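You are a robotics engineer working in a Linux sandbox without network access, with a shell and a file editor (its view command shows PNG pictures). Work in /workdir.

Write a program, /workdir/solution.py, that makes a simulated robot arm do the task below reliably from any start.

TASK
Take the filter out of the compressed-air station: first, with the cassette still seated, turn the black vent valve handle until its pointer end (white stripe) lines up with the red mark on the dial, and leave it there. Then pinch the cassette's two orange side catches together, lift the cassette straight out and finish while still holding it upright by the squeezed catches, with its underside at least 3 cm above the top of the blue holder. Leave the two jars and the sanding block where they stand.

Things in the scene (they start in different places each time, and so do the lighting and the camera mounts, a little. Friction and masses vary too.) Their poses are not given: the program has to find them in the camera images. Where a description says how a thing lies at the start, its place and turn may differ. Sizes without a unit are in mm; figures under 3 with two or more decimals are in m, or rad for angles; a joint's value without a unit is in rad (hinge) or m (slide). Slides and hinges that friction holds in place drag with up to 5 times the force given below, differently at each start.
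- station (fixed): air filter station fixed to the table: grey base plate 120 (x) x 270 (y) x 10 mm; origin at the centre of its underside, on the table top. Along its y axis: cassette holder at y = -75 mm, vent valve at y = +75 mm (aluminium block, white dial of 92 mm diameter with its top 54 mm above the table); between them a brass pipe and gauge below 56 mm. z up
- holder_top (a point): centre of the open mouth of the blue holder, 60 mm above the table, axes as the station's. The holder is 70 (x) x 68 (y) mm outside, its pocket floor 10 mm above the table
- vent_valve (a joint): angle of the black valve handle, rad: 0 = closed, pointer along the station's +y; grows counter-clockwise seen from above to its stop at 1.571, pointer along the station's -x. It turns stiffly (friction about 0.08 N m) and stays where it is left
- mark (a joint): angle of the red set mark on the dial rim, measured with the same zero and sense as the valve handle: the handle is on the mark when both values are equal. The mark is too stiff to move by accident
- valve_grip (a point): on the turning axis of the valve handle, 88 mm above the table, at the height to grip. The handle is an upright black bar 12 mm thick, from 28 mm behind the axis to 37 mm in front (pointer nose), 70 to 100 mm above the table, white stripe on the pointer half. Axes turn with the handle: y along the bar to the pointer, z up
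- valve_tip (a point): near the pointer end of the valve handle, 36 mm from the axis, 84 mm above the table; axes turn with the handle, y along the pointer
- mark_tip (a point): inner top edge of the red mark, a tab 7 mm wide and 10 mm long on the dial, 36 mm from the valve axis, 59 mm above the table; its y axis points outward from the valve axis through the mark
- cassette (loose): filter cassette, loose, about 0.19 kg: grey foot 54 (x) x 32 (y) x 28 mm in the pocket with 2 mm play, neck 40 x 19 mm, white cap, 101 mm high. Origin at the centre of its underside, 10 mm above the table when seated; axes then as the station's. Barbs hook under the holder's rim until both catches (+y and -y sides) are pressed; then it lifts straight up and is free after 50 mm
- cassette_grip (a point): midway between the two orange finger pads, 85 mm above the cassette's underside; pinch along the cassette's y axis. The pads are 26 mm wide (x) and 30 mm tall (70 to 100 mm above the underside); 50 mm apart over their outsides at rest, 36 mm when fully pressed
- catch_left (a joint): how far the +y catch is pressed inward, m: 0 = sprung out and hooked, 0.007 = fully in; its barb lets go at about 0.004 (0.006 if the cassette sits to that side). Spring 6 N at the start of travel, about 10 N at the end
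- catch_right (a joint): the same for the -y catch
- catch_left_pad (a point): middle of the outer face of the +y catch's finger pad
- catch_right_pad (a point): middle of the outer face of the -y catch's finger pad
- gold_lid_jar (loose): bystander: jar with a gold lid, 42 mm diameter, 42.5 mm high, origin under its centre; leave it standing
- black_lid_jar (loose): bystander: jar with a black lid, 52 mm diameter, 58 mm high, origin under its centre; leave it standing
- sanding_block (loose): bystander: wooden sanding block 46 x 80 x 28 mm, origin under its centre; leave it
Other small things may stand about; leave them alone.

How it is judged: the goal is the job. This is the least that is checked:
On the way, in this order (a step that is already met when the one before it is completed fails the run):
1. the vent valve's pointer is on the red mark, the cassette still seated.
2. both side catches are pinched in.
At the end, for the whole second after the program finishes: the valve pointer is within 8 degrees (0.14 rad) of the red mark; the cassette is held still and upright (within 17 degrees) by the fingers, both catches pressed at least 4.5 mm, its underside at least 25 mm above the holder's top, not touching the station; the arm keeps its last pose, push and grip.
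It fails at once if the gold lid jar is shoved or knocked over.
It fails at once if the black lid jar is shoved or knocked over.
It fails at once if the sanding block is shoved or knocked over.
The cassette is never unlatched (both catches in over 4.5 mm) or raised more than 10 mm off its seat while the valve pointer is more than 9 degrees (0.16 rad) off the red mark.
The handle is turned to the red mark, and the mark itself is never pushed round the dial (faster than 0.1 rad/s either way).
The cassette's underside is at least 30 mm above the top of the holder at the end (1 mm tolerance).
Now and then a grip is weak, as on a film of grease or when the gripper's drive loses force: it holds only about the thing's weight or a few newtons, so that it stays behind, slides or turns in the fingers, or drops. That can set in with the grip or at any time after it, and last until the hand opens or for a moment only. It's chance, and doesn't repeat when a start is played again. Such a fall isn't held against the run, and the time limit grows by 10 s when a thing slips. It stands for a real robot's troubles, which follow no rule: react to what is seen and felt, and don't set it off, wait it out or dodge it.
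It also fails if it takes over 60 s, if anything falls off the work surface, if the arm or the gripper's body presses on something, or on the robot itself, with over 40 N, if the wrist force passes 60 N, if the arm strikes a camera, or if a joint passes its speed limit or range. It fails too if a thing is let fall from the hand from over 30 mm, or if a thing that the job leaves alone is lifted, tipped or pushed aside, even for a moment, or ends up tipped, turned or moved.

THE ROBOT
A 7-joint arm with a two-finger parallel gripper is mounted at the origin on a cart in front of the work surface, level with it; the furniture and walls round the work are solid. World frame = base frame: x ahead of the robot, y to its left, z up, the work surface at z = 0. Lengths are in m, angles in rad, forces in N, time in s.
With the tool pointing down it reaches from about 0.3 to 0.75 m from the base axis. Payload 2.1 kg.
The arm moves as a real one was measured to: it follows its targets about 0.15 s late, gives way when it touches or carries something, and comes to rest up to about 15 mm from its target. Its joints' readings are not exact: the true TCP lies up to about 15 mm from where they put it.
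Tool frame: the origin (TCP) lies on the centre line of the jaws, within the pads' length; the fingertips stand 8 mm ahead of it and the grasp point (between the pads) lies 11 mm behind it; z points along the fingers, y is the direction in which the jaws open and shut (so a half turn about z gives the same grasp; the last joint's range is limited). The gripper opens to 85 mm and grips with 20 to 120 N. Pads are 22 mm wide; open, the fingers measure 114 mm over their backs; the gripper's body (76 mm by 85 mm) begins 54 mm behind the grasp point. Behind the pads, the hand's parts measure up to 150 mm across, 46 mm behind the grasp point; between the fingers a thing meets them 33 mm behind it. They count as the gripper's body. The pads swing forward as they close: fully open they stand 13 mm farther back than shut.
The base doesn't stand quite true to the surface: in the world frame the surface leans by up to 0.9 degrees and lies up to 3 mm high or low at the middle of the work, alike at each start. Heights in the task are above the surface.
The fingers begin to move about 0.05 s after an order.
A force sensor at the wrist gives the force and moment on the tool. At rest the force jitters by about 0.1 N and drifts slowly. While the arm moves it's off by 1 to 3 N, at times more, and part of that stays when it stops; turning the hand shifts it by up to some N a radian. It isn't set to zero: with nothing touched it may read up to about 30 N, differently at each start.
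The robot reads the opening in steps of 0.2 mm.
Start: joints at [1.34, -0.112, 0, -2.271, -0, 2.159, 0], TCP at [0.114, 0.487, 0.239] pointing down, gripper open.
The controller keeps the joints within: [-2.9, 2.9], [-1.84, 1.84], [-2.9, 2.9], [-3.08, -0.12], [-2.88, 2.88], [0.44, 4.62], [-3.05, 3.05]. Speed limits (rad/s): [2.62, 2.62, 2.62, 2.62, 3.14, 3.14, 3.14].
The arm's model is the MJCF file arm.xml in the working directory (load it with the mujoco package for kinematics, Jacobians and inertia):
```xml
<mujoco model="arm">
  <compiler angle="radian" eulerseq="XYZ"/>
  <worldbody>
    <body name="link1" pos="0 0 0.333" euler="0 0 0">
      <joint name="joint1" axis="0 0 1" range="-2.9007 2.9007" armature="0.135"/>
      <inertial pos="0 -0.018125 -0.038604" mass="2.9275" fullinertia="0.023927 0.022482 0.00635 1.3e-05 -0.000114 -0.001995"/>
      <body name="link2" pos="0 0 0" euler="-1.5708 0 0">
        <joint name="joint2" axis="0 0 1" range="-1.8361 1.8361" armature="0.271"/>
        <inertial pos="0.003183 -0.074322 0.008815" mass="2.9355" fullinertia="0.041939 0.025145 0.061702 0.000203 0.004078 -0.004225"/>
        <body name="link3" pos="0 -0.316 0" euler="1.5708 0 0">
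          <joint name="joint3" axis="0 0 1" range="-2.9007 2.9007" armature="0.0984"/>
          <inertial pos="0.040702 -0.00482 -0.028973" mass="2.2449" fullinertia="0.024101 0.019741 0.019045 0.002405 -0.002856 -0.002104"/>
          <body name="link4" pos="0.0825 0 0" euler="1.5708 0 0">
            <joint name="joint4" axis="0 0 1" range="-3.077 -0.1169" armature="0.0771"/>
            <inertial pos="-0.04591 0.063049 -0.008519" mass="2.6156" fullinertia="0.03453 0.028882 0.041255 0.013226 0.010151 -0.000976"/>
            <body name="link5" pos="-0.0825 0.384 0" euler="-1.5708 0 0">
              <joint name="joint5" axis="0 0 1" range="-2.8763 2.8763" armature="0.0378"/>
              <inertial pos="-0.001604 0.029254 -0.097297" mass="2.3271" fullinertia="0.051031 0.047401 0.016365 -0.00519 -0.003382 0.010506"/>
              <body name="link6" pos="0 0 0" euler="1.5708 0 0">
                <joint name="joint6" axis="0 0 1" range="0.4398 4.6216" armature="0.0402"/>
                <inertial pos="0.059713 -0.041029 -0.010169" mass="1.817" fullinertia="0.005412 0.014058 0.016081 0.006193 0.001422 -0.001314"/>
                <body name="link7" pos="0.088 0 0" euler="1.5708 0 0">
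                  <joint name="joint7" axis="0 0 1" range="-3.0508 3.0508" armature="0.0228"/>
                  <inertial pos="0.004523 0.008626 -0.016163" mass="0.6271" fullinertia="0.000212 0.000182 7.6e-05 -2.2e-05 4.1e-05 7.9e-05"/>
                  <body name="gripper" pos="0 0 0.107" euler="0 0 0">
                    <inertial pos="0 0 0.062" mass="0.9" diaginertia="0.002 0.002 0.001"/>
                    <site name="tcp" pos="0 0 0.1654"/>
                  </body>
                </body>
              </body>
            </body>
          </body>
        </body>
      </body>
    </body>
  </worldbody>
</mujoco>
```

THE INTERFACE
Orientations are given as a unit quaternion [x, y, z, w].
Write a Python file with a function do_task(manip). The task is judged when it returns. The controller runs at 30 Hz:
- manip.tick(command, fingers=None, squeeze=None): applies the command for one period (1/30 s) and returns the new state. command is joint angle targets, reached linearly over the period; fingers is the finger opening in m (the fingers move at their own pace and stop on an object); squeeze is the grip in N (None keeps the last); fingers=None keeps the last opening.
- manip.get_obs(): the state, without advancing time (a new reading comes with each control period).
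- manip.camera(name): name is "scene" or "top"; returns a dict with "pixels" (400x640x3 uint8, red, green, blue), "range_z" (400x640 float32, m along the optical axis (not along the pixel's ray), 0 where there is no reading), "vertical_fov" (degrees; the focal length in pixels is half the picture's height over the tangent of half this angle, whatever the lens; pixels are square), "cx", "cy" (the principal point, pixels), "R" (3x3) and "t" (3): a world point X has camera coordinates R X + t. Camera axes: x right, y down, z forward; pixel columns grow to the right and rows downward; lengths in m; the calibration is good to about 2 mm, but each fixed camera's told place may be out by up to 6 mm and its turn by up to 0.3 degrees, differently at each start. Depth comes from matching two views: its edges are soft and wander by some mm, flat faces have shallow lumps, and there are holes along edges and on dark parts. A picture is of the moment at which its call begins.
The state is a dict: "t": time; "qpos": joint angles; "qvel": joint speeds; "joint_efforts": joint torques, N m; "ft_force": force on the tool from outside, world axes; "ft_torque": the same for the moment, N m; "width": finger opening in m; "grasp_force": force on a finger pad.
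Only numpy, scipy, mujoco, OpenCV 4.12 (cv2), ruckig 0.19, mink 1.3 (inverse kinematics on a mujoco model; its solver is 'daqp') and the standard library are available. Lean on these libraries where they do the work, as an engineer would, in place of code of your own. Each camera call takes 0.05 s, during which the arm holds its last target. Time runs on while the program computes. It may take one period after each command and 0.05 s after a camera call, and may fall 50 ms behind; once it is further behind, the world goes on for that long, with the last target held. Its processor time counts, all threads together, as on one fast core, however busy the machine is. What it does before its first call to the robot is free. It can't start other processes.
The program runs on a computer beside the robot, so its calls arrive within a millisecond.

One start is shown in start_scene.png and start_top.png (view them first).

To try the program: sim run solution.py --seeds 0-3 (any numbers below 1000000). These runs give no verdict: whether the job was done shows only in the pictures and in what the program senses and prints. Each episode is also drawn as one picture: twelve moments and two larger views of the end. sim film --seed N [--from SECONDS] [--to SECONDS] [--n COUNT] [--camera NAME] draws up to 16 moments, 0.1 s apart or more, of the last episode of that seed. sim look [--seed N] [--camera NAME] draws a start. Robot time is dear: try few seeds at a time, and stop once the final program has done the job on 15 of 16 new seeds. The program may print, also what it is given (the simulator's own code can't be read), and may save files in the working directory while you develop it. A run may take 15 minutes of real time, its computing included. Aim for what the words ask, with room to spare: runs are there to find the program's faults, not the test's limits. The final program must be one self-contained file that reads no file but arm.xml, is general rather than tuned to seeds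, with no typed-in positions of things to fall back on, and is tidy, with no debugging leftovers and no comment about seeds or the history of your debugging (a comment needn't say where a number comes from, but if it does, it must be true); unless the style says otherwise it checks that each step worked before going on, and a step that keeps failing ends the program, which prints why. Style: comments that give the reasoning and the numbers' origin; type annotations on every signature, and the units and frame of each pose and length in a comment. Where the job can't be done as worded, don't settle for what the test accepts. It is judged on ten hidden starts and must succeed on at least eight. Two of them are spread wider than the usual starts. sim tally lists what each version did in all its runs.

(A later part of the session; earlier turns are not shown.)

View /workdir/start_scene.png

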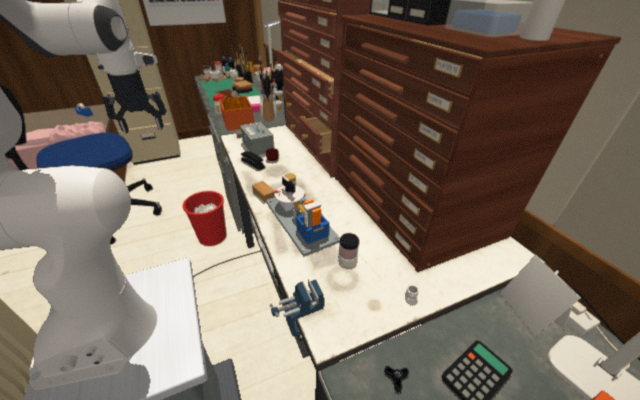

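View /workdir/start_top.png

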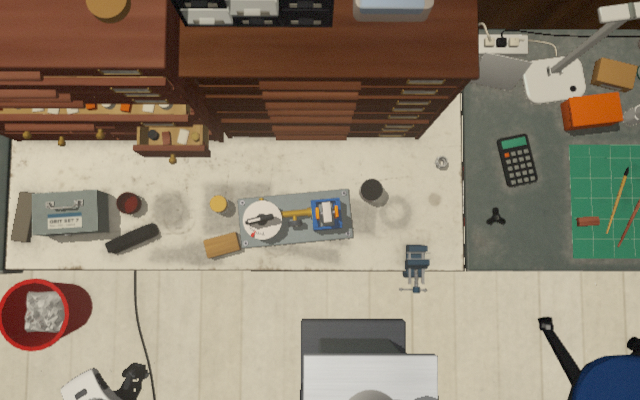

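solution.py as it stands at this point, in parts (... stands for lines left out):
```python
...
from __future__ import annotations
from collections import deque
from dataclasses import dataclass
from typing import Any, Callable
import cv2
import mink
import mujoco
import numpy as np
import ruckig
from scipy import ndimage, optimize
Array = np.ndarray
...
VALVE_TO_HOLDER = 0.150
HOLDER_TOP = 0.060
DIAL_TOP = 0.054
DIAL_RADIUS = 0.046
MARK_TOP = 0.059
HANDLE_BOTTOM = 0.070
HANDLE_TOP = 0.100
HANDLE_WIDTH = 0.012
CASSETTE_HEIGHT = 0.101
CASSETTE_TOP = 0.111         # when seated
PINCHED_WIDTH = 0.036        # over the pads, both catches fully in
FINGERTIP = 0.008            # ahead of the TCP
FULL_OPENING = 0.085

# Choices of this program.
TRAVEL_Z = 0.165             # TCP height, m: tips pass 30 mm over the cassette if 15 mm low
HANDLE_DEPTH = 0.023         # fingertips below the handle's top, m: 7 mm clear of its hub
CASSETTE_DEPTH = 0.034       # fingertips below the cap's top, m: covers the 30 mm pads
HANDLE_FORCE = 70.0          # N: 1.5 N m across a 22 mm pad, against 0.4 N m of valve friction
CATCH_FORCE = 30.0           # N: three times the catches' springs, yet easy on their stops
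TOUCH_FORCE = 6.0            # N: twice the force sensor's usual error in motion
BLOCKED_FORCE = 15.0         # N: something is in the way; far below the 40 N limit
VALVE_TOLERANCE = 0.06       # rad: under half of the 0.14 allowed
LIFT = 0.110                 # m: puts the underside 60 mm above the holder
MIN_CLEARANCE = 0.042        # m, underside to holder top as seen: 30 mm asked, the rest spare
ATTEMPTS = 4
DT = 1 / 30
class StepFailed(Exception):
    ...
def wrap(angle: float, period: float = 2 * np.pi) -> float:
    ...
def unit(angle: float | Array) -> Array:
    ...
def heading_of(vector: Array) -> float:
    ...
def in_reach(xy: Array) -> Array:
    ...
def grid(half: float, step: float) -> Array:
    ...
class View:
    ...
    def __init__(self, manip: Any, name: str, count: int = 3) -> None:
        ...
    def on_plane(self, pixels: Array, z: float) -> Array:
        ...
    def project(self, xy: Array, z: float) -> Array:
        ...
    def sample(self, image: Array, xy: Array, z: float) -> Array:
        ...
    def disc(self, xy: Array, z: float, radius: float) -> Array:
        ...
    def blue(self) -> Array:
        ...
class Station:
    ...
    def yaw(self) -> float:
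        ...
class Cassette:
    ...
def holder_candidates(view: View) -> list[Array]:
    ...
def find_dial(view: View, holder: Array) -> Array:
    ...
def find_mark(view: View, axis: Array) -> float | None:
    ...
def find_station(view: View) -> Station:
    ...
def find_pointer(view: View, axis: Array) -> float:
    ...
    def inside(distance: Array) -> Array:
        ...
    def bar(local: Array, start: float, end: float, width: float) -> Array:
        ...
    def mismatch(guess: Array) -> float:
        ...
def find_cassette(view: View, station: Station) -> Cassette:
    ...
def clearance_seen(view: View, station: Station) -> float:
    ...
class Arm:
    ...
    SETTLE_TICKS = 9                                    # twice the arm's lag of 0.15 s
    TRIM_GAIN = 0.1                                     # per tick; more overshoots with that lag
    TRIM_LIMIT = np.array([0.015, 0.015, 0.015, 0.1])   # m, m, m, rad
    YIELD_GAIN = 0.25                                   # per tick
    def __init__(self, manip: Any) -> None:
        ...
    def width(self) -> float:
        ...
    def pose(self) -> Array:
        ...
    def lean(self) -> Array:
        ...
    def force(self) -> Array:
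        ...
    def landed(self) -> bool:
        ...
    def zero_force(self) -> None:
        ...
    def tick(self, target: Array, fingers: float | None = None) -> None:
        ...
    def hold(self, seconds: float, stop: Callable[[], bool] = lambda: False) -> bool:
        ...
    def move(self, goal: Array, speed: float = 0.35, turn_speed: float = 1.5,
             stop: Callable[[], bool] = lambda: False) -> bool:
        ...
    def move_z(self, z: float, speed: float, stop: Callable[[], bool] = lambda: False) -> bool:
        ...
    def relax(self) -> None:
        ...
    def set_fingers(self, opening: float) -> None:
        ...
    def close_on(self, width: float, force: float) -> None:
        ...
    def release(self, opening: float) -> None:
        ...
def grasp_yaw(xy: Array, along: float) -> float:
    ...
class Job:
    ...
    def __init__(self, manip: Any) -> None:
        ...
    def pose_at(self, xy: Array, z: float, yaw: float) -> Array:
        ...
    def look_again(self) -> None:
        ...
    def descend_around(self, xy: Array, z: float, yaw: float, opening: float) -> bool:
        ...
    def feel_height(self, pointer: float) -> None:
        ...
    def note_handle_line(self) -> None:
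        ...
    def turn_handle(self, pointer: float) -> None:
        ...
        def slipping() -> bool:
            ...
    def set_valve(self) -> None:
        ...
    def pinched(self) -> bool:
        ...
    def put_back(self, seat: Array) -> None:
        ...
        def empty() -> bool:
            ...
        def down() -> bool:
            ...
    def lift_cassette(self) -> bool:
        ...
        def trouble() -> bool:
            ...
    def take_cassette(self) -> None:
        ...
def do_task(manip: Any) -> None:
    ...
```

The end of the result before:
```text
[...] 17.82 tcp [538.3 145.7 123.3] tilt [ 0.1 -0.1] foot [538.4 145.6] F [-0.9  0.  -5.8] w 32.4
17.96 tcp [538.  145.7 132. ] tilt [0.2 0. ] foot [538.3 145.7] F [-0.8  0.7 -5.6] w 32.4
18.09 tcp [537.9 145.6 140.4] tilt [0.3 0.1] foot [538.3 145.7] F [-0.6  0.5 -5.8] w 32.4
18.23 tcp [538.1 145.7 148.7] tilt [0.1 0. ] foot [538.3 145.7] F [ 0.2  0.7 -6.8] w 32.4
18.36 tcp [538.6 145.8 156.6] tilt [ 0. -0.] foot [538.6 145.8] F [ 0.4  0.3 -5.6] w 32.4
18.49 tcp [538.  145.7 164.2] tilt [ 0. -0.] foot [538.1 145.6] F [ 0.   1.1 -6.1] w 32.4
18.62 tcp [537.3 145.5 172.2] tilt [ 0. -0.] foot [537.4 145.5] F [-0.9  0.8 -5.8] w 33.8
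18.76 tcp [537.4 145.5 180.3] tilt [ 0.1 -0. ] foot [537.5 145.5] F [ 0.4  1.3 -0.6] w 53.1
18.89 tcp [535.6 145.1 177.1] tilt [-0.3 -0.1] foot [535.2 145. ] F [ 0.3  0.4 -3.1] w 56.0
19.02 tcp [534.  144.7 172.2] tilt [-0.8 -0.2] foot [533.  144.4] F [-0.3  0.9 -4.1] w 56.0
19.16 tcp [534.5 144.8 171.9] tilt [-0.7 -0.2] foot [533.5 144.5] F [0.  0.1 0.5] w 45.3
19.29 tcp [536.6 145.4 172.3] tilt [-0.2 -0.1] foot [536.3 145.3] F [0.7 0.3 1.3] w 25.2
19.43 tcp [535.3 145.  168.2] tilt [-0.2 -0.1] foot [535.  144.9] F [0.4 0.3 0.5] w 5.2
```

```bash
cd /workdir; python - <<'E'
s=open('solution.py').read()
def rep(a,b,n=1):
    global s
    assert s.count(a)==n,(a,s.count(a)); s=s.replace(a,b)
rep("TRAVEL_Z = 0.165             # TCP height, m: tips pass 30 mm over the cassette if 15 mm low","TRAVEL_Z = 0.190             # TCP height, m: the tips clear even a cassette stood on the rim")
open('solution.py','w').write(s)
E
sed -n '275,600p' solution.py; awk 'length>100' solution.py
```

```text
    fits = []
    for yaw in station.yaw + np.radians(np.arange(-15, 16, 3)):
        frame = np.stack([unit(yaw), unit(yaw + np.pi / 2)])
        on_pads = view.sample(orange, centres[:, None] + pads @ frame, top)
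        weaker_pad = on_pads.reshape(-1, 2, 7).mean(axis=2).min(axis=1)
        score = weaker_pad + view.sample(white, centres[:, None] + cap @ frame, top).mean(axis=1)
        best = np.argmax(score)
        fits.append((score[best], weaker_pad[best], centres[best], yaw))
    _, pad_colour, xy, yaw = max(fits, key=lambda fit: fit[0])
    if pad_colour < 60:
        raise StepFailed("the cassette's two orange catches cannot be made out")
    # Down in the pocket it is square with the station, whose heading is known more exactly.
    return Cassette(xy, top, station.yaw if top < CASSETTE_TOP + 0.04 else yaw)


def clearance_seen(view: View, station: Station) -> float:
    """Gap (m) from the holder's top up to the first thing over it, both in the same side view."""
    distance = np.linalg.norm(view.points[..., :2] - station.holder, axis=-1)
    heights = view.points[..., 2]
    holder = heights[(distance < 0.06) & view.blue()]
    if len(holder) < 50:
        raise StepFailed("the scene camera does not show the holder")
    rim = np.percentile(holder, 90)
    over = view.points[(distance < 0.045) & (heights > rim + 0.008) & (heights < rim + 0.11)]
    if len(over) < 50:
        raise StepFailed("the scene camera shows nothing over the holder")
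    # Soft depth edges trail away behind and below the foot, so only its near face is used.
    away = over[:, :2] @ unit(heading_of(station.holder - view.eye[:2]))
    return float(np.percentile(over[away < np.median(away), 2], 1) - rim)


# ---------------------------------------------------------------------------------- moving

class Arm:
    """Straight-line moves of the downward tool, with the arm's sticking trimmed out."""

    SETTLE_TICKS = 9                                    # twice the arm's lag of 0.15 s
    TRIM_GAIN = 0.1                                     # per tick; more overshoots with that lag
    TRIM_LIMIT = np.array([0.015, 0.015, 0.015, 0.1])   # m, m, m, rad
    YIELD_GAIN = 0.25                                   # per tick

    def __init__(self, manip: Any) -> None:
        self.manip = manip
        self.state = manip.get_obs()
        model = mujoco.MjModel.from_xml_path("arm.xml")
        self.measured = mink.Configuration(model, self.state["qpos"])
        self.commanded = mink.Configuration(model, self.state["qpos"])
        self.tool_task = mink.FrameTask("tcp", "site", position_cost=1.0, orientation_cost=0.3)
        # The spare joint keeps the elbow upright, as at the start.
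        self.elbow_task = mink.PostureTask(model, cost=[0, 0, 0.01, 0, 0, 0, 0])
        self.elbow_task.set_target(self.state["qpos"])
        self.target = np.zeros(4)       # the pose wanted now
        self.target = self.pose()
        self.trim = np.zeros(4)         # added to the target so that the arm gets there
        self.lean_trim = np.zeros(2)    # rad, world x and y
        self.recent = deque([self.target.copy()], maxlen=self.SETTLE_TICKS)
        self.force_zero = np.zeros(3)   # N, world axes
        self.rise = 0.0                 # upward speed of the TCP, m/s
        self.squeeze = HANDLE_FORCE     # N
        self.yielding = False           # in x and y, the hand goes where a held thing takes it

    @property
    def width(self) -> float:
        """Finger opening, m."""
        return float(self.state["width"])

    def pose(self) -> Array:
        """The measured pose, its yaw within a half turn of the target's."""
        tcp = self.measured.get_transform_frame_to_world("tcp", "site")
        yaw = heading_of(tcp.rotation().as_matrix()[:, 0])
        return np.append(tcp.translation(), self.target[3] + wrap(yaw - self.target[3]))

    def lean(self) -> Array:
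        """How far the fingers point along world x and y instead of straight down, rad."""
        tcp = self.measured.get_transform_frame_to_world("tcp", "site")
        return tcp.rotation().as_matrix()[:2, 2]

    def force(self) -> Array:
        """Force on the tool since the last zeroing; N, world axes."""
        return self.state["ft_force"] - self.force_zero

    def landed(self) -> bool:
        """Whether the hand, going down, has come to rest on something."""
        # The sensor also reads some N in free motion, but then the hand is still moving.
        push = self.force()[2]
        return push > BLOCKED_FORCE or (push > TOUCH_FORCE and abs(self.rise) < 0.012)

    def zero_force(self) -> None:
        """Take the present force reading as no contact."""
        self.force_zero = np.array(self.state["ft_force"])

    def tick(self, target: Array, fingers: float | None = None) -> None:
        """One control period towards the target pose; fingers is an opening, m."""
        target, pose = np.array(target), self.pose()
        # While a target moves, the error is mostly lag, so only resting axes are trimmed.
        resting = np.ptp([*self.recent, target], axis=0) < 0.002
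        if self.yielding:
            target[:2] = self.target[:2] + self.YIELD_GAIN * (pose[:2] - self.target[:2])
            self.trim[:2] = 0
            resting[:3] = False
        elif not resting[:2].all():
            resting[:] = False
        error = (target - pose) * resting
        self.trim = np.clip(self.trim + self.TRIM_GAIN * error, -self.TRIM_LIMIT, self.TRIM_LIMIT)
        self.target = target
        self.recent.append(target.copy())

        # Adding the sideways error once more stiffens the arm and keeps vertical moves straight.
        command = target + self.trim + error * [1, 1, 0, 0]
        # Wrist friction leans the tool by about a degree, which swings a held cassette's foot by
        # most of its play in the pocket; it is trimmed out in the same way.
        lean = self.lean() * resting[:2].all()
        self.lean_trim = np.clip(self.lean_trim + 2 * self.TRIM_GAIN * lean, -0.05, 0.05)
        back = self.lean_trim + lean
        down = (mink.SO3.exp(np.array([-back[1], back[0], 0.0]))
                @ mink.SO3.from_z_radians(command[3]) @ mink.SO3.from_x_radians(np.pi))
        self.tool_task.set_target(mink.SE3.from_rotation_and_translation(down, command[:3]))
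        for _ in range(2):
            velocity = mink.solve_ik(self.commanded, [self.tool_task, self.elbow_task], DT,
                                     "daqp", damping=1e-6)
            self.commanded.integrate_inplace(velocity, DT)
        self.state = self.manip.tick(self.commanded.q, fingers=fingers, squeeze=self.squeeze)
        self.measured.update(self.state["qpos"])
        self.rise = (self.pose()[2] - pose[2]) / DT

    def hold(self, seconds: float, stop: Callable[[], bool] = lambda: False) -> bool:
        """Keep the target for a while; False if stop() cut that short."""
        for _ in range(round(seconds / DT)):
            self.tick(self.target)
            if stop():
                return False
        return True

    def move(self, goal: Array, speed: float = 0.35, turn_speed: float = 1.5,
             stop: Callable[[], bool] = lambda: False) -> bool:
        """Go straight to the goal pose (m/s, rad/s); False if stop() cut the move short."""
        request = ruckig.InputParameter(4)
        request.current_position, request.target_position = list(self.target), list(goal)
        request.max_velocity = [speed] * 3 + [turn_speed]
        request.max_acceleration = [0.9] * 3 + [4.0]
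        request.max_jerk = [6.0] * 3 + [25.0]
        request.synchronization = ruckig.Synchronization.Phase
        path = ruckig.Trajectory(4)
        ruckig.Ruckig(4).calculate(request, path)
        for time in np.arange(DT, path.duration + DT, DT):
            self.tick(path.at_time(min(time, path.duration))[0])
            if stop():
                self.relax()
                return False
        return True

    def move_z(self, z: float, speed: float, stop: Callable[[], bool] = lambda: False) -> bool:
        """Go straight up or down to the TCP height z, m."""
        return self.move(np.array([*self.target[:2], z, self.target[3]]), speed, stop=stop)

    def relax(self) -> None:
        """Aim at the height and yaw that the hand has, so that it stops pushing."""
        self.target[2:] = self.pose()[2:]
        self.trim[2:] = 0

    def set_fingers(self, opening: float) -> None:
        """Order a finger opening, m, without waiting for it."""
        self.tick(self.target, fingers=opening)

    def close_on(self, width: float, force: float) -> None:
        """Close with a force (N) on a fixed thing of about this width (m); it centres the hand."""
        self.squeeze, self.yielding = force, True
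        # At 60 mm/s the finger that touches first has time to draw the arm over.
        for opening in np.arange(self.width, width - 0.004, -0.06 * DT):
            self.tick(self.target, fingers=opening)
        self.set_fingers(0.0)
        self.hold(0.4)

    def release(self, opening: float) -> None:
        """Open the fingers to the given width, m, and stop yielding."""
        self.yielding = False
        self.set_fingers(opening)
        if self.hold(1.5, stop=lambda: self.width > opening - 0.003):
            raise StepFailed("the fingers do not open")


def grasp_yaw(xy: Array, along: float) -> float:
    """Of the two yaws (rad) that lay the pads along a heading at xy (m), the better for joint 7.

    Joint 7 is the place's bearing minus the yaw. Near 45 degrees it is far from its limits, and
    the bulge on the last link points sideways rather than at the furniture ahead.
    """
    preferred = heading_of(xy) - np.pi / 4
    return preferred + wrap(along - preferred, np.pi)


# ---------------------------------------------------------------------------------- the job

class Job:
    """The steps of the task, and what has been learnt about where things are."""

    def __init__(self, manip: Any) -> None:
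        self.manip = manip
        self.arm = Arm(manip)
        self.view = View(manip, "top")
        self.station = find_station(self.view)
        self.cassette = find_cassette(self.view, self.station)
        self.offset = np.zeros(3)   # m: add to a place seen from the top to get it in joint terms
        # Each felt centre line of the handle: its unit normal, and the xy offset along that, m.
        self.lines: list[tuple[Array, float]] = []

    def pose_at(self, xy: Array, z: float, yaw: float) -> Array:
        """The pose that puts the TCP at a place as seen (xy, and z above the table; m)."""
        return np.append(np.append(xy, z) + self.offset, yaw)

    def look_again(self) -> None:
        """Rise, swing the arm out of the top camera's way and take a new view."""
        self.arm.move_z(max(TRAVEL_Z + self.offset[2], self.arm.target[2]), 0.25)
        # Seen from above, the wrist clears the station 0.37 rad to the right of its right end.
        bearing = min(heading_of(self.station.holder), heading_of(self.station.axis)) - 0.37
        reach = min(np.linalg.norm(self.station.holder), np.linalg.norm(self.station.axis))
        self.arm.move(np.array([*reach * unit(bearing), *self.arm.target[2:]]))
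        self.arm.hold(0.2)
        self.view = View(self.manip, "top")

    def descend_around(self, xy: Array, z: float, yaw: float, opening: float) -> bool:
        """Lower the open fingers (m) to a place as seen; False if they land on something."""
        arm = self.arm
        arm.set_fingers(opening)
        arm.move(np.array([*(xy + self.offset[:2]), arm.target[2], yaw]))
        arm.hold(0.4)
        arm.zero_force()
        reached = arm.move(self.pose_at(xy, z, yaw), 0.08, stop=arm.landed)
        return reached and arm.hold(0.3, stop=arm.landed)

    def feel_height(self, pointer: float) -> None:
        """Touch the top of the handle (heading, rad) to learn the height offset."""
        arm = self.arm
        # Slightly open and set diagonally, the two tips span 40 mm across the handle with no gap
        # for it to slip through, so they land on it even when 25 mm off.
        yaw = grasp_yaw(self.station.axis, pointer + 0.5) - 0.5 + np.pi / 4
        contact = HANDLE_TOP + FINGERTIP
        arm.set_fingers(0.022)
        arm.move(self.pose_at(self.station.axis, TRAVEL_Z, yaw), 0.4)
        arm.move_z(contact + 0.025, 0.15)
        arm.hold(0.25)
        arm.zero_force()
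        # 15 mm of arm error and 8 mm of table; the tips still stay above the mark.
        if arm.move_z(contact - 0.026, 0.03, stop=arm.landed):
            arm.move_z(TRAVEL_Z, 0.15)
            raise StepFailed("the fingertips did not meet the top of the valve handle")
        self.offset[2] = arm.pose()[2] - contact
        arm.move_z(arm.target[2] + 0.012, 0.15)

    def note_handle_line(self) -> None:
        """The shut jaws' centre plane holds the valve axis: refine the xy offset from that."""
        pose = self.arm.pose()
        normal = unit(pose[3] + np.pi / 2)
        self.lines.append((normal, float(normal @ (pose[:2] - self.station.axis))))
        normals, distances = (np.array(column) for column in zip(*self.lines))
        # Least squares, weighing lines good to 1 mm against an offset of typically 8 mm.
        self.offset[:2] = np.linalg.solve(normals.T @ normals + np.eye(2) / 64,
                                          normals.T @ distances)

    def turn_handle(self, pointer: float) -> None:
        """Grip the handle at its present heading (rad), turn it to the mark and let go."""
        arm = self.arm
        turn = wrap(self.station.mark - pointer)
        yaw = grasp_yaw(self.station.axis, pointer + turn / 2) - turn / 2
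        opening = HANDLE_WIDTH + 2 * 0.028      # room on each side for the unregistered error
        if not self.descend_around(self.station.axis, HANDLE_TOP - HANDLE_DEPTH + FINGERTIP,
                                   yaw, opening):
            print("the fingers landed on something beside the valve handle")
            return
        arm.close_on(HANDLE_WIDTH, HANDLE_FORCE)

        def slipping() -> bool:
            """A handle that turns in the fingers pries them apart."""
            return abs(arm.width - HANDLE_WIDTH) > 0.004

        if not slipping():
            self.note_handle_line()
            if arm.move(np.append(arm.target[:3], yaw + turn), turn_speed=0.8, stop=slipping):
                # The valve's friction holds the wrist back until the trim makes up for it.
                arm.hold(2.0, stop=lambda: slipping() or abs(yaw + turn - arm.pose()[3]) < 0.01)
        if slipping():
            print(f"the grip on the valve handle did not hold ({1000 * arm.width:.0f} mm open)")
        else:
            self.note_handle_line()
        arm.relax()
        arm.release(0.045)

    def set_valve(self) -> None:
        """Turn the handle until the top camera shows its pointer on the mark."""
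        pointer = find_pointer(self.view, self.station.axis)
        self.feel_height(pointer)
        for _ in range(ATTEMPTS):
            self.turn_handle(pointer)
            self.look_again()
            pointer = find_pointer(self.view, self.station.axis)
            error = wrap(pointer - self.station.mark)
            print(f"valve pointer {np.degrees(error):+.1f} degrees from the mark")
            if abs(error) < VALVE_TOLERANCE:
                return
        raise StepFailed("the valve pointer does not come to rest on the mark")

    def pinched(self) -> bool:
        """Whether the fingers hold both catches fully in."""
        # Stops and fingers give by a few mm under the grip; the bare cap would read 19 mm.
        return -0.010 < self.arm.width - PINCHED_WIDTH < 0.001

    def put_back(self, seat: Array) -> None:
        """Stand the cassette in the pocket and let go; seat is the pose that holds it seated."""
        arm = self.arm

        def empty() -> bool:
            """The fingers have shut on nothing."""
            return arm.width < 0.005

        def down() -> bool:
            """There is no point in going lower."""
            return empty() or arm.landed()

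        # The pocket has 2 mm of play: if the foot lands on the rim, try again, then to each side.
        for dx, dy in ((0, 0), (0, 0), (0.003, 0), (-0.003, 0), (0, 0.003), (0, -0.003)):
            arm.move(np.array([seat[0] + dx, seat[1] + dy, arm.target[2], seat[3]]))
            arm.hold(0.1)
            arm.zero_force()
            if arm.move_z(seat[2], 0.05, stop=down):
                arm.hold(0.3, stop=down)
            # On the rim the hand stops 50 mm high or more; any lower, the foot is in the pocket.
```

```bash
cd /workdir; sed -i 's/# 15 mm of arm error and 8 mm of table; the tips still stay above the mark./# The search covers 15 mm of arm error and the lean and height of the table./' solution.py; sim run solution.py --seeds 100-107
```

```text
seed 100: ran (22.21 s, 0.11 s of it while the program computed)
  peaks (forces smoothed over 0.04 s; joint_speed as a share of its limit): {'wrist_N': 11.73, 'joint_speed': 0.43}
  printed:
    valve pointer -0.1 degrees from the mark
    cassette seen 63 mm above the holder
    done: valve on the mark, cassette held above the holder
seed 101: ran (21.83 s, 0.1 s of it while the program computed)
  peaks (forces smoothed over 0.04 s; joint_speed as a share of its limit): {'wrist_N': 12.37, 'joint_speed': 0.44}
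  printed:
    valve pointer -0.5 degrees from the mark
    cassette seen 62 mm above the holder
    done: valve on the mark, cassette held above the holder
seed 102: ran (21.91 s, 0.11 s of it while the program computed)
  peaks (forces smoothed over 0.04 s; joint_speed as a share of its limit): {'wrist_N': 11.31, 'joint_speed': 0.43}
  printed:
    valve pointer -0.5 degrees from the mark
    cassette seen 58 mm above the holder
    done: valve on the mark, cassette held above the holder
seed 103: ran (21.71 s, 0.11 s of it while the program computed)
  peaks (forces smoothed over 0.04 s; joint_speed as a share of its limit): {'wrist_N': 10.94, 'joint_speed': 0.43}
  printed:
    valve pointer -0.7 degrees from the mark
    cassette seen 53 mm above the holder
    done: valve on the mark, cassette held above the holder
seed 104: ran (21.57 s, 0.1 s of it while the program computed)
  peaks (forces smoothed over 0.04 s; joint_speed as a share of its limit): {'wrist_N': 11.26, 'joint_speed': 0.43}
  printed:
    valve pointer -0.6 degrees from the mark
    cassette seen 61 mm above the holder
    done: valve on the mark, cassette held above the holder
seed 105: ran (21.71 s, 0.11 s of it while the program computed)
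  peaks (forces smoothed over 0.04 s; joint_speed as a share of its limit): {'wrist_N': 9.03, 'joint_speed': 0.43}
  printed:
    valve pointer -1.2 degrees from the mark
    cassette seen 61 mm above the holder
    done: valve on the mark, cassette held above the holder
seed 106: ran (21.85 s, 0.08 s of it while the program computed)
  peaks (forces smoothed over 0.04 s; joint_speed as a share of its limit): {'wrist_N': 11.49, 'joint_speed': 0.43}
  printed:
    valve pointer -0.4 degrees from the mark
    cassette seen 59 mm above the holder
    done: valve on the mark, cassette held above the holder
seed 107: ran (22.69 s, 0.09 s of it while the program computed)
  peaks (forces smoothed over 0.04 s; joint_speed as a share of its limit): {'wrist_N': 11.53, 'joint_speed': 0.43}
  printed:
    valve pointer -0.8 degrees from the mark
    cassette seen 63 mm above the holder
    done: valve on the mark, cassette held above the holder
seed 100 drawn, picture: /workdir/pics/film_32_100.png
seed 101 drawn, picture: /workdir/pics/film_32_101.png
seed 102 drawn, picture: /workdir/pics/film_32_102.png
seed 103 drawn, picture: /workdir/pics/film_32_103.png
seed 104 drawn, picture: /workdir/pics/film_32_104.png
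seed 105 drawn, picture: /workdir/pics/film_32_105.png
seed 106 drawn, picture: /workdir/pics/film_32_106.png
seed 107 drawn, picture: /workdir/pics/film_32_107.png
8 run
```

```bash
cd /workdir; sim run solution.py --seeds 108-115 | grep -v drawn; python - <<'E'
import cv2,glob,numpy as np
for name,rg in (('a',range(100,108)),('b',range(108,116))):
    T=[]
    for s in rg:
        im=cv2.imread(sorted(glob.glob(f'pics/film_*_{s}.png'))[-1])
        T.append(np.hstack([cv2.resize(im[800:1000,160:440],None,fx=1.5,fy=1.5),cv2.resize(im[820:1020,840:1040],None,fx=1.5,fy=1.5)]))
    cv2.imwrite(name+'.png',np.vstack([np.hstack(T[i:i+2]) for i in range(0,8,2)]))
E
```

View /workdir/a.png

View /workdir/b.png

```text
seed 108: ran (22.11 s, 0.11 s of it while the program computed)
  peaks (forces smoothed over 0.04 s; joint_speed as a share of its limit): {'wrist_N': 11.82, 'joint_speed': 0.43}
  printed:
    valve pointer -0.6 degrees from the mark
    cassette seen 56 mm above the holder
    done: valve on the mark, cassette held above the holder
seed 109: ran (21.94 s, 0.11 s of it while the program computed)
  peaks (forces smoothed over 0.04 s; joint_speed as a share of its limit): {'wrist_N': 11.5, 'joint_speed': 0.43}
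  printed:
    valve pointer -0.1 degrees from the mark
    cassette seen 55 mm above the holder
    done: valve on the mark, cassette held above the holder
seed 110: ran (21.84 s, 0.11 s of it while the program computed)
  peaks (forces smoothed over 0.04 s; joint_speed as a share of its limit): {'wrist_N': 10.87, 'joint_speed': 0.43}
  printed:
    valve pointer -0.7 degrees from the mark
    cassette seen 62 mm above the holder
    done: valve on the mark, cassette held above the holder
seed 111: ran (22.01 s, 0.11 s of it while the program computed)
  peaks (forces smoothed over 0.04 s; joint_speed as a share of its limit): {'wrist_N': 11.32, 'joint_speed': 0.43}
  printed:
    valve pointer +0.0 degrees from the mark
    cassette seen 61 mm above the holder
    done: valve on the mark, cassette held above the holder
seed 112: ran (21.97 s, 0.11 s of it while the program computed)
  peaks (forces smoothed over 0.04 s; joint_speed as a share of its limit): {'wrist_N': 9.87, 'joint_speed': 0.43}
  printed:
    valve pointer -1.4 degrees from the mark
    cassette seen 63 mm above the holder
    done: valve on the mark, cassette held above the holder
seed 113: ran (21.81 s, 0.11 s of it while the program computed)
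  peaks (forces smoothed over 0.04 s; joint_speed as a share of its limit): {'wrist_N': 11.03, 'joint_speed': 0.43}
  printed:
    valve pointer -0.4 degrees from the mark
    cassette seen 59 mm above the holder
    done: valve on the mark, cassette held above the holder
seed 114: ran (21.41 s, 0.11 s of it while the program computed)
  peaks (forces smoothed over 0.04 s; joint_speed as a share of its limit): {'wrist_N': 11.0, 'joint_speed': 0.43}
  printed:
    valve pointer -0.4 degrees from the mark
    cassette seen 63 mm above the holder
    done: valve on the mark, cassette held above the holder
seed 115: ran (21.51 s, 0.11 s of it while the program computed)
  peaks (forces smoothed over 0.04 s; joint_speed as a share of its limit): {'wrist_N': 11.82, 'joint_speed': 0.43}
  printed:
    valve pointer -1.2 degrees from the mark
    cassette seen 59 mm above the holder
    done: valve on the mark, cassette held above the holder
8 run
```

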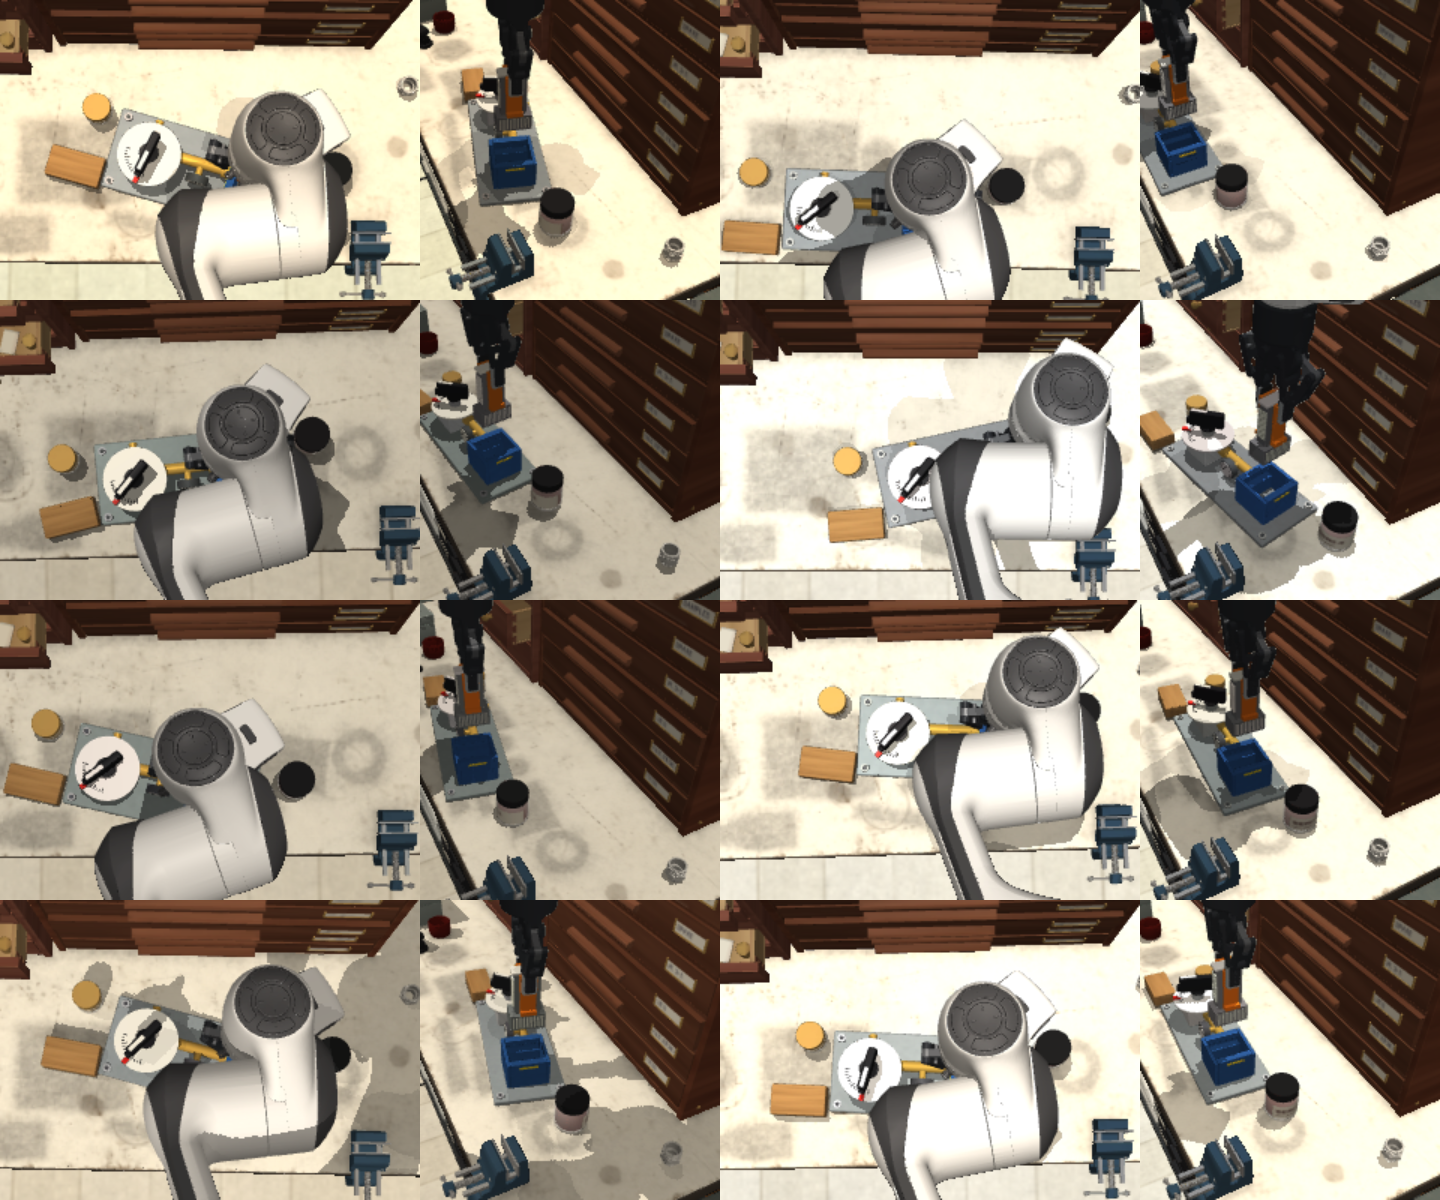

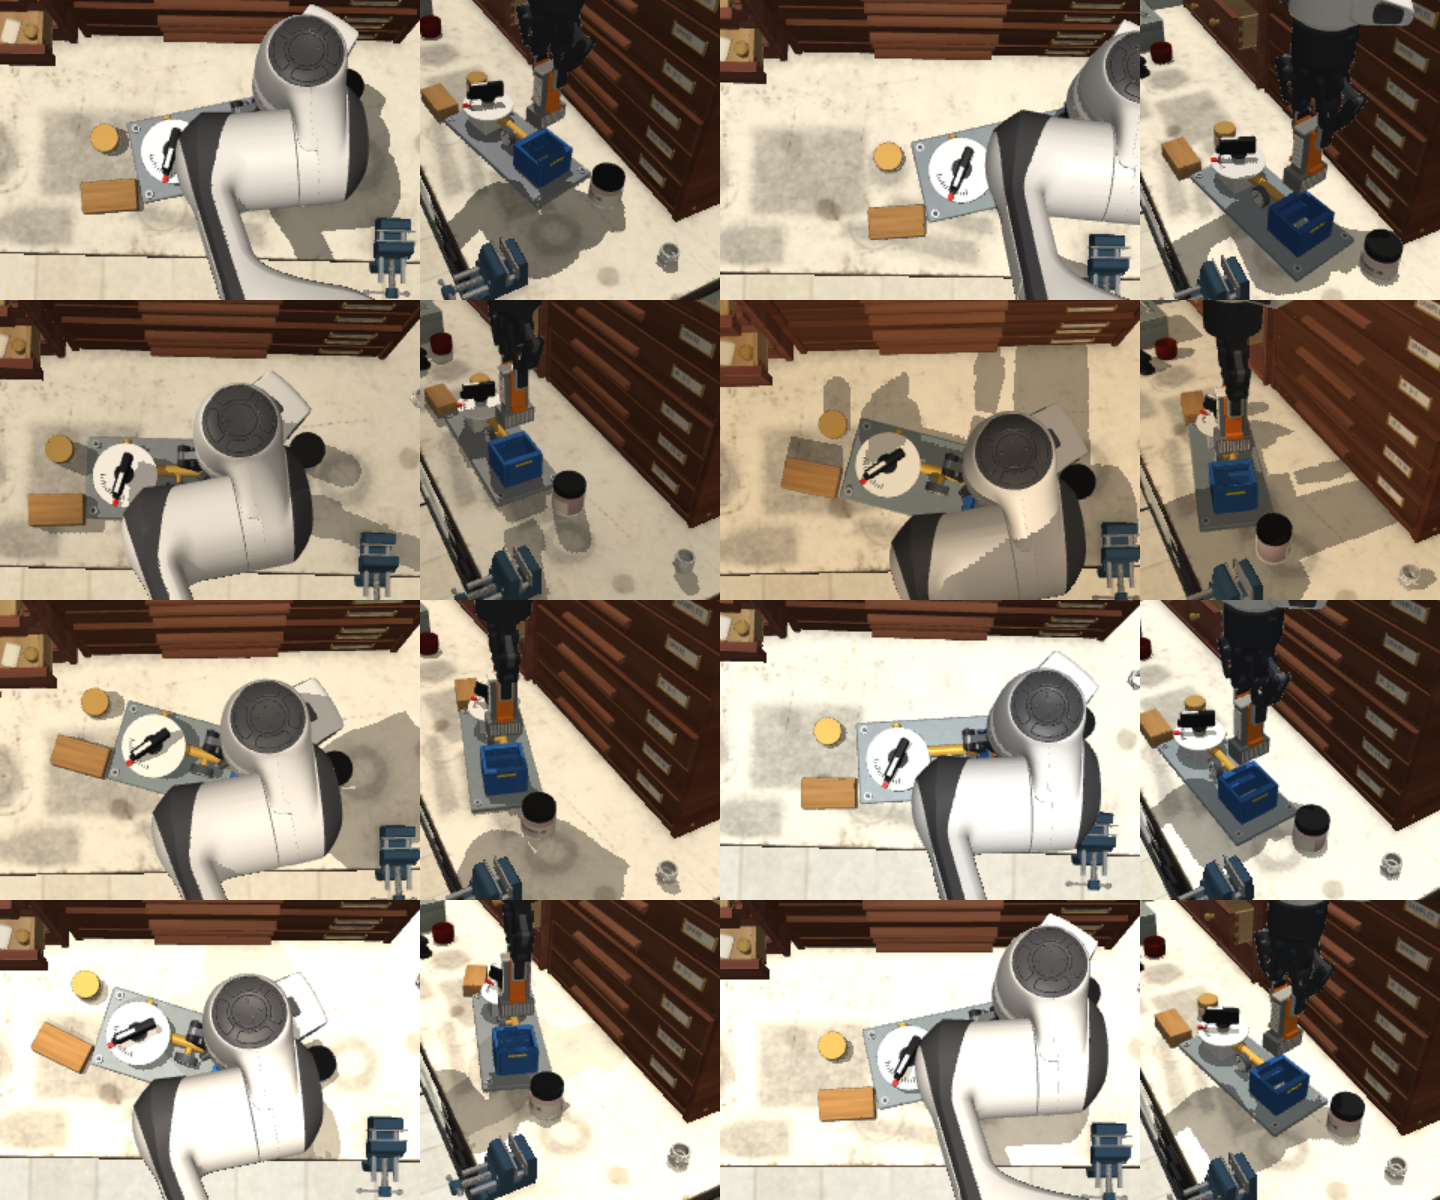

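```bash
cd /workdir; sim tally; rm -rf data __pycache__ a.png b.png aug.py base.py cap.py dev.py i[1-4].py idn.py inj.txt off.py p1.py pl.py tilt.py u.py v.py v2.py wrap.txt; ls; grep -n -i "seed\|pickle\|open(" solution.py; wc -l solution.py
```

```text
versions 1-1: 6 runs
version 2, p1.py: 2 runs, on seeds 0-1; peak wrist force 2 N, highest fall 0 mm, largest shift of a thing to be left alone 0 mm
version 3, dev.py: 2 runs, on seeds 0-1; peak wrist force 13 N, highest fall 0 mm, largest shift of a thing to be left alone 0 mm
version 4, dev.py: 3 runs, on seeds 1-3; peak wrist force 17 N, highest fall 0 mm, largest shift of a thing to be left alone 0 mm
version 5, dev.py: 4 runs, on seeds 4-7; peak wrist force 11 N, highest fall 0 mm, largest shift of a thing to be left alone 0 mm
version 6, i1.py: 1 runs, on seeds 8; peak wrist force 12 N, highest fall 0 mm, largest shift of a thing to be left alone 0 mm
version 7, i2.py: 1 runs, on seeds 9; peak wrist force 9 N, highest fall 601 mm, largest shift of a thing to be left alone 0 mm
version 8, i3.py: 1 runs, on seeds 10; peak wrist force 14 N, highest fall 13 mm, largest shift of a thing to be left alone 0 mm
version 9, i3.py: 1 runs, on seeds 10; peak wrist force 13 N, highest fall 7 mm, largest shift of a thing to be left alone 0 mm
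version 10, i4.py: 1 runs, on seeds 11; peak wrist force 10 N, highest fall 514 mm, largest shift of a thing to be left alone 0 mm
version 11, i3.py: 1 runs, on seeds 10; peak wrist force 12 N, highest fall 12 mm, largest shift of a thing to be left alone 0 mm
version 12, i4.py: 1 runs, on seeds 11; peak wrist force 11 N, highest fall 34 mm, largest shift of a thing to be left alone 0 mm
version 13, solution.py as it stands: 16 runs, on seeds 100-115; peak wrist force 12 N, highest fall 0 mm, largest shift of a thing to be left alone 0 mm
arm.xml
pics
solution.py
start_scene.png
start_top.png
657 solution.py
```

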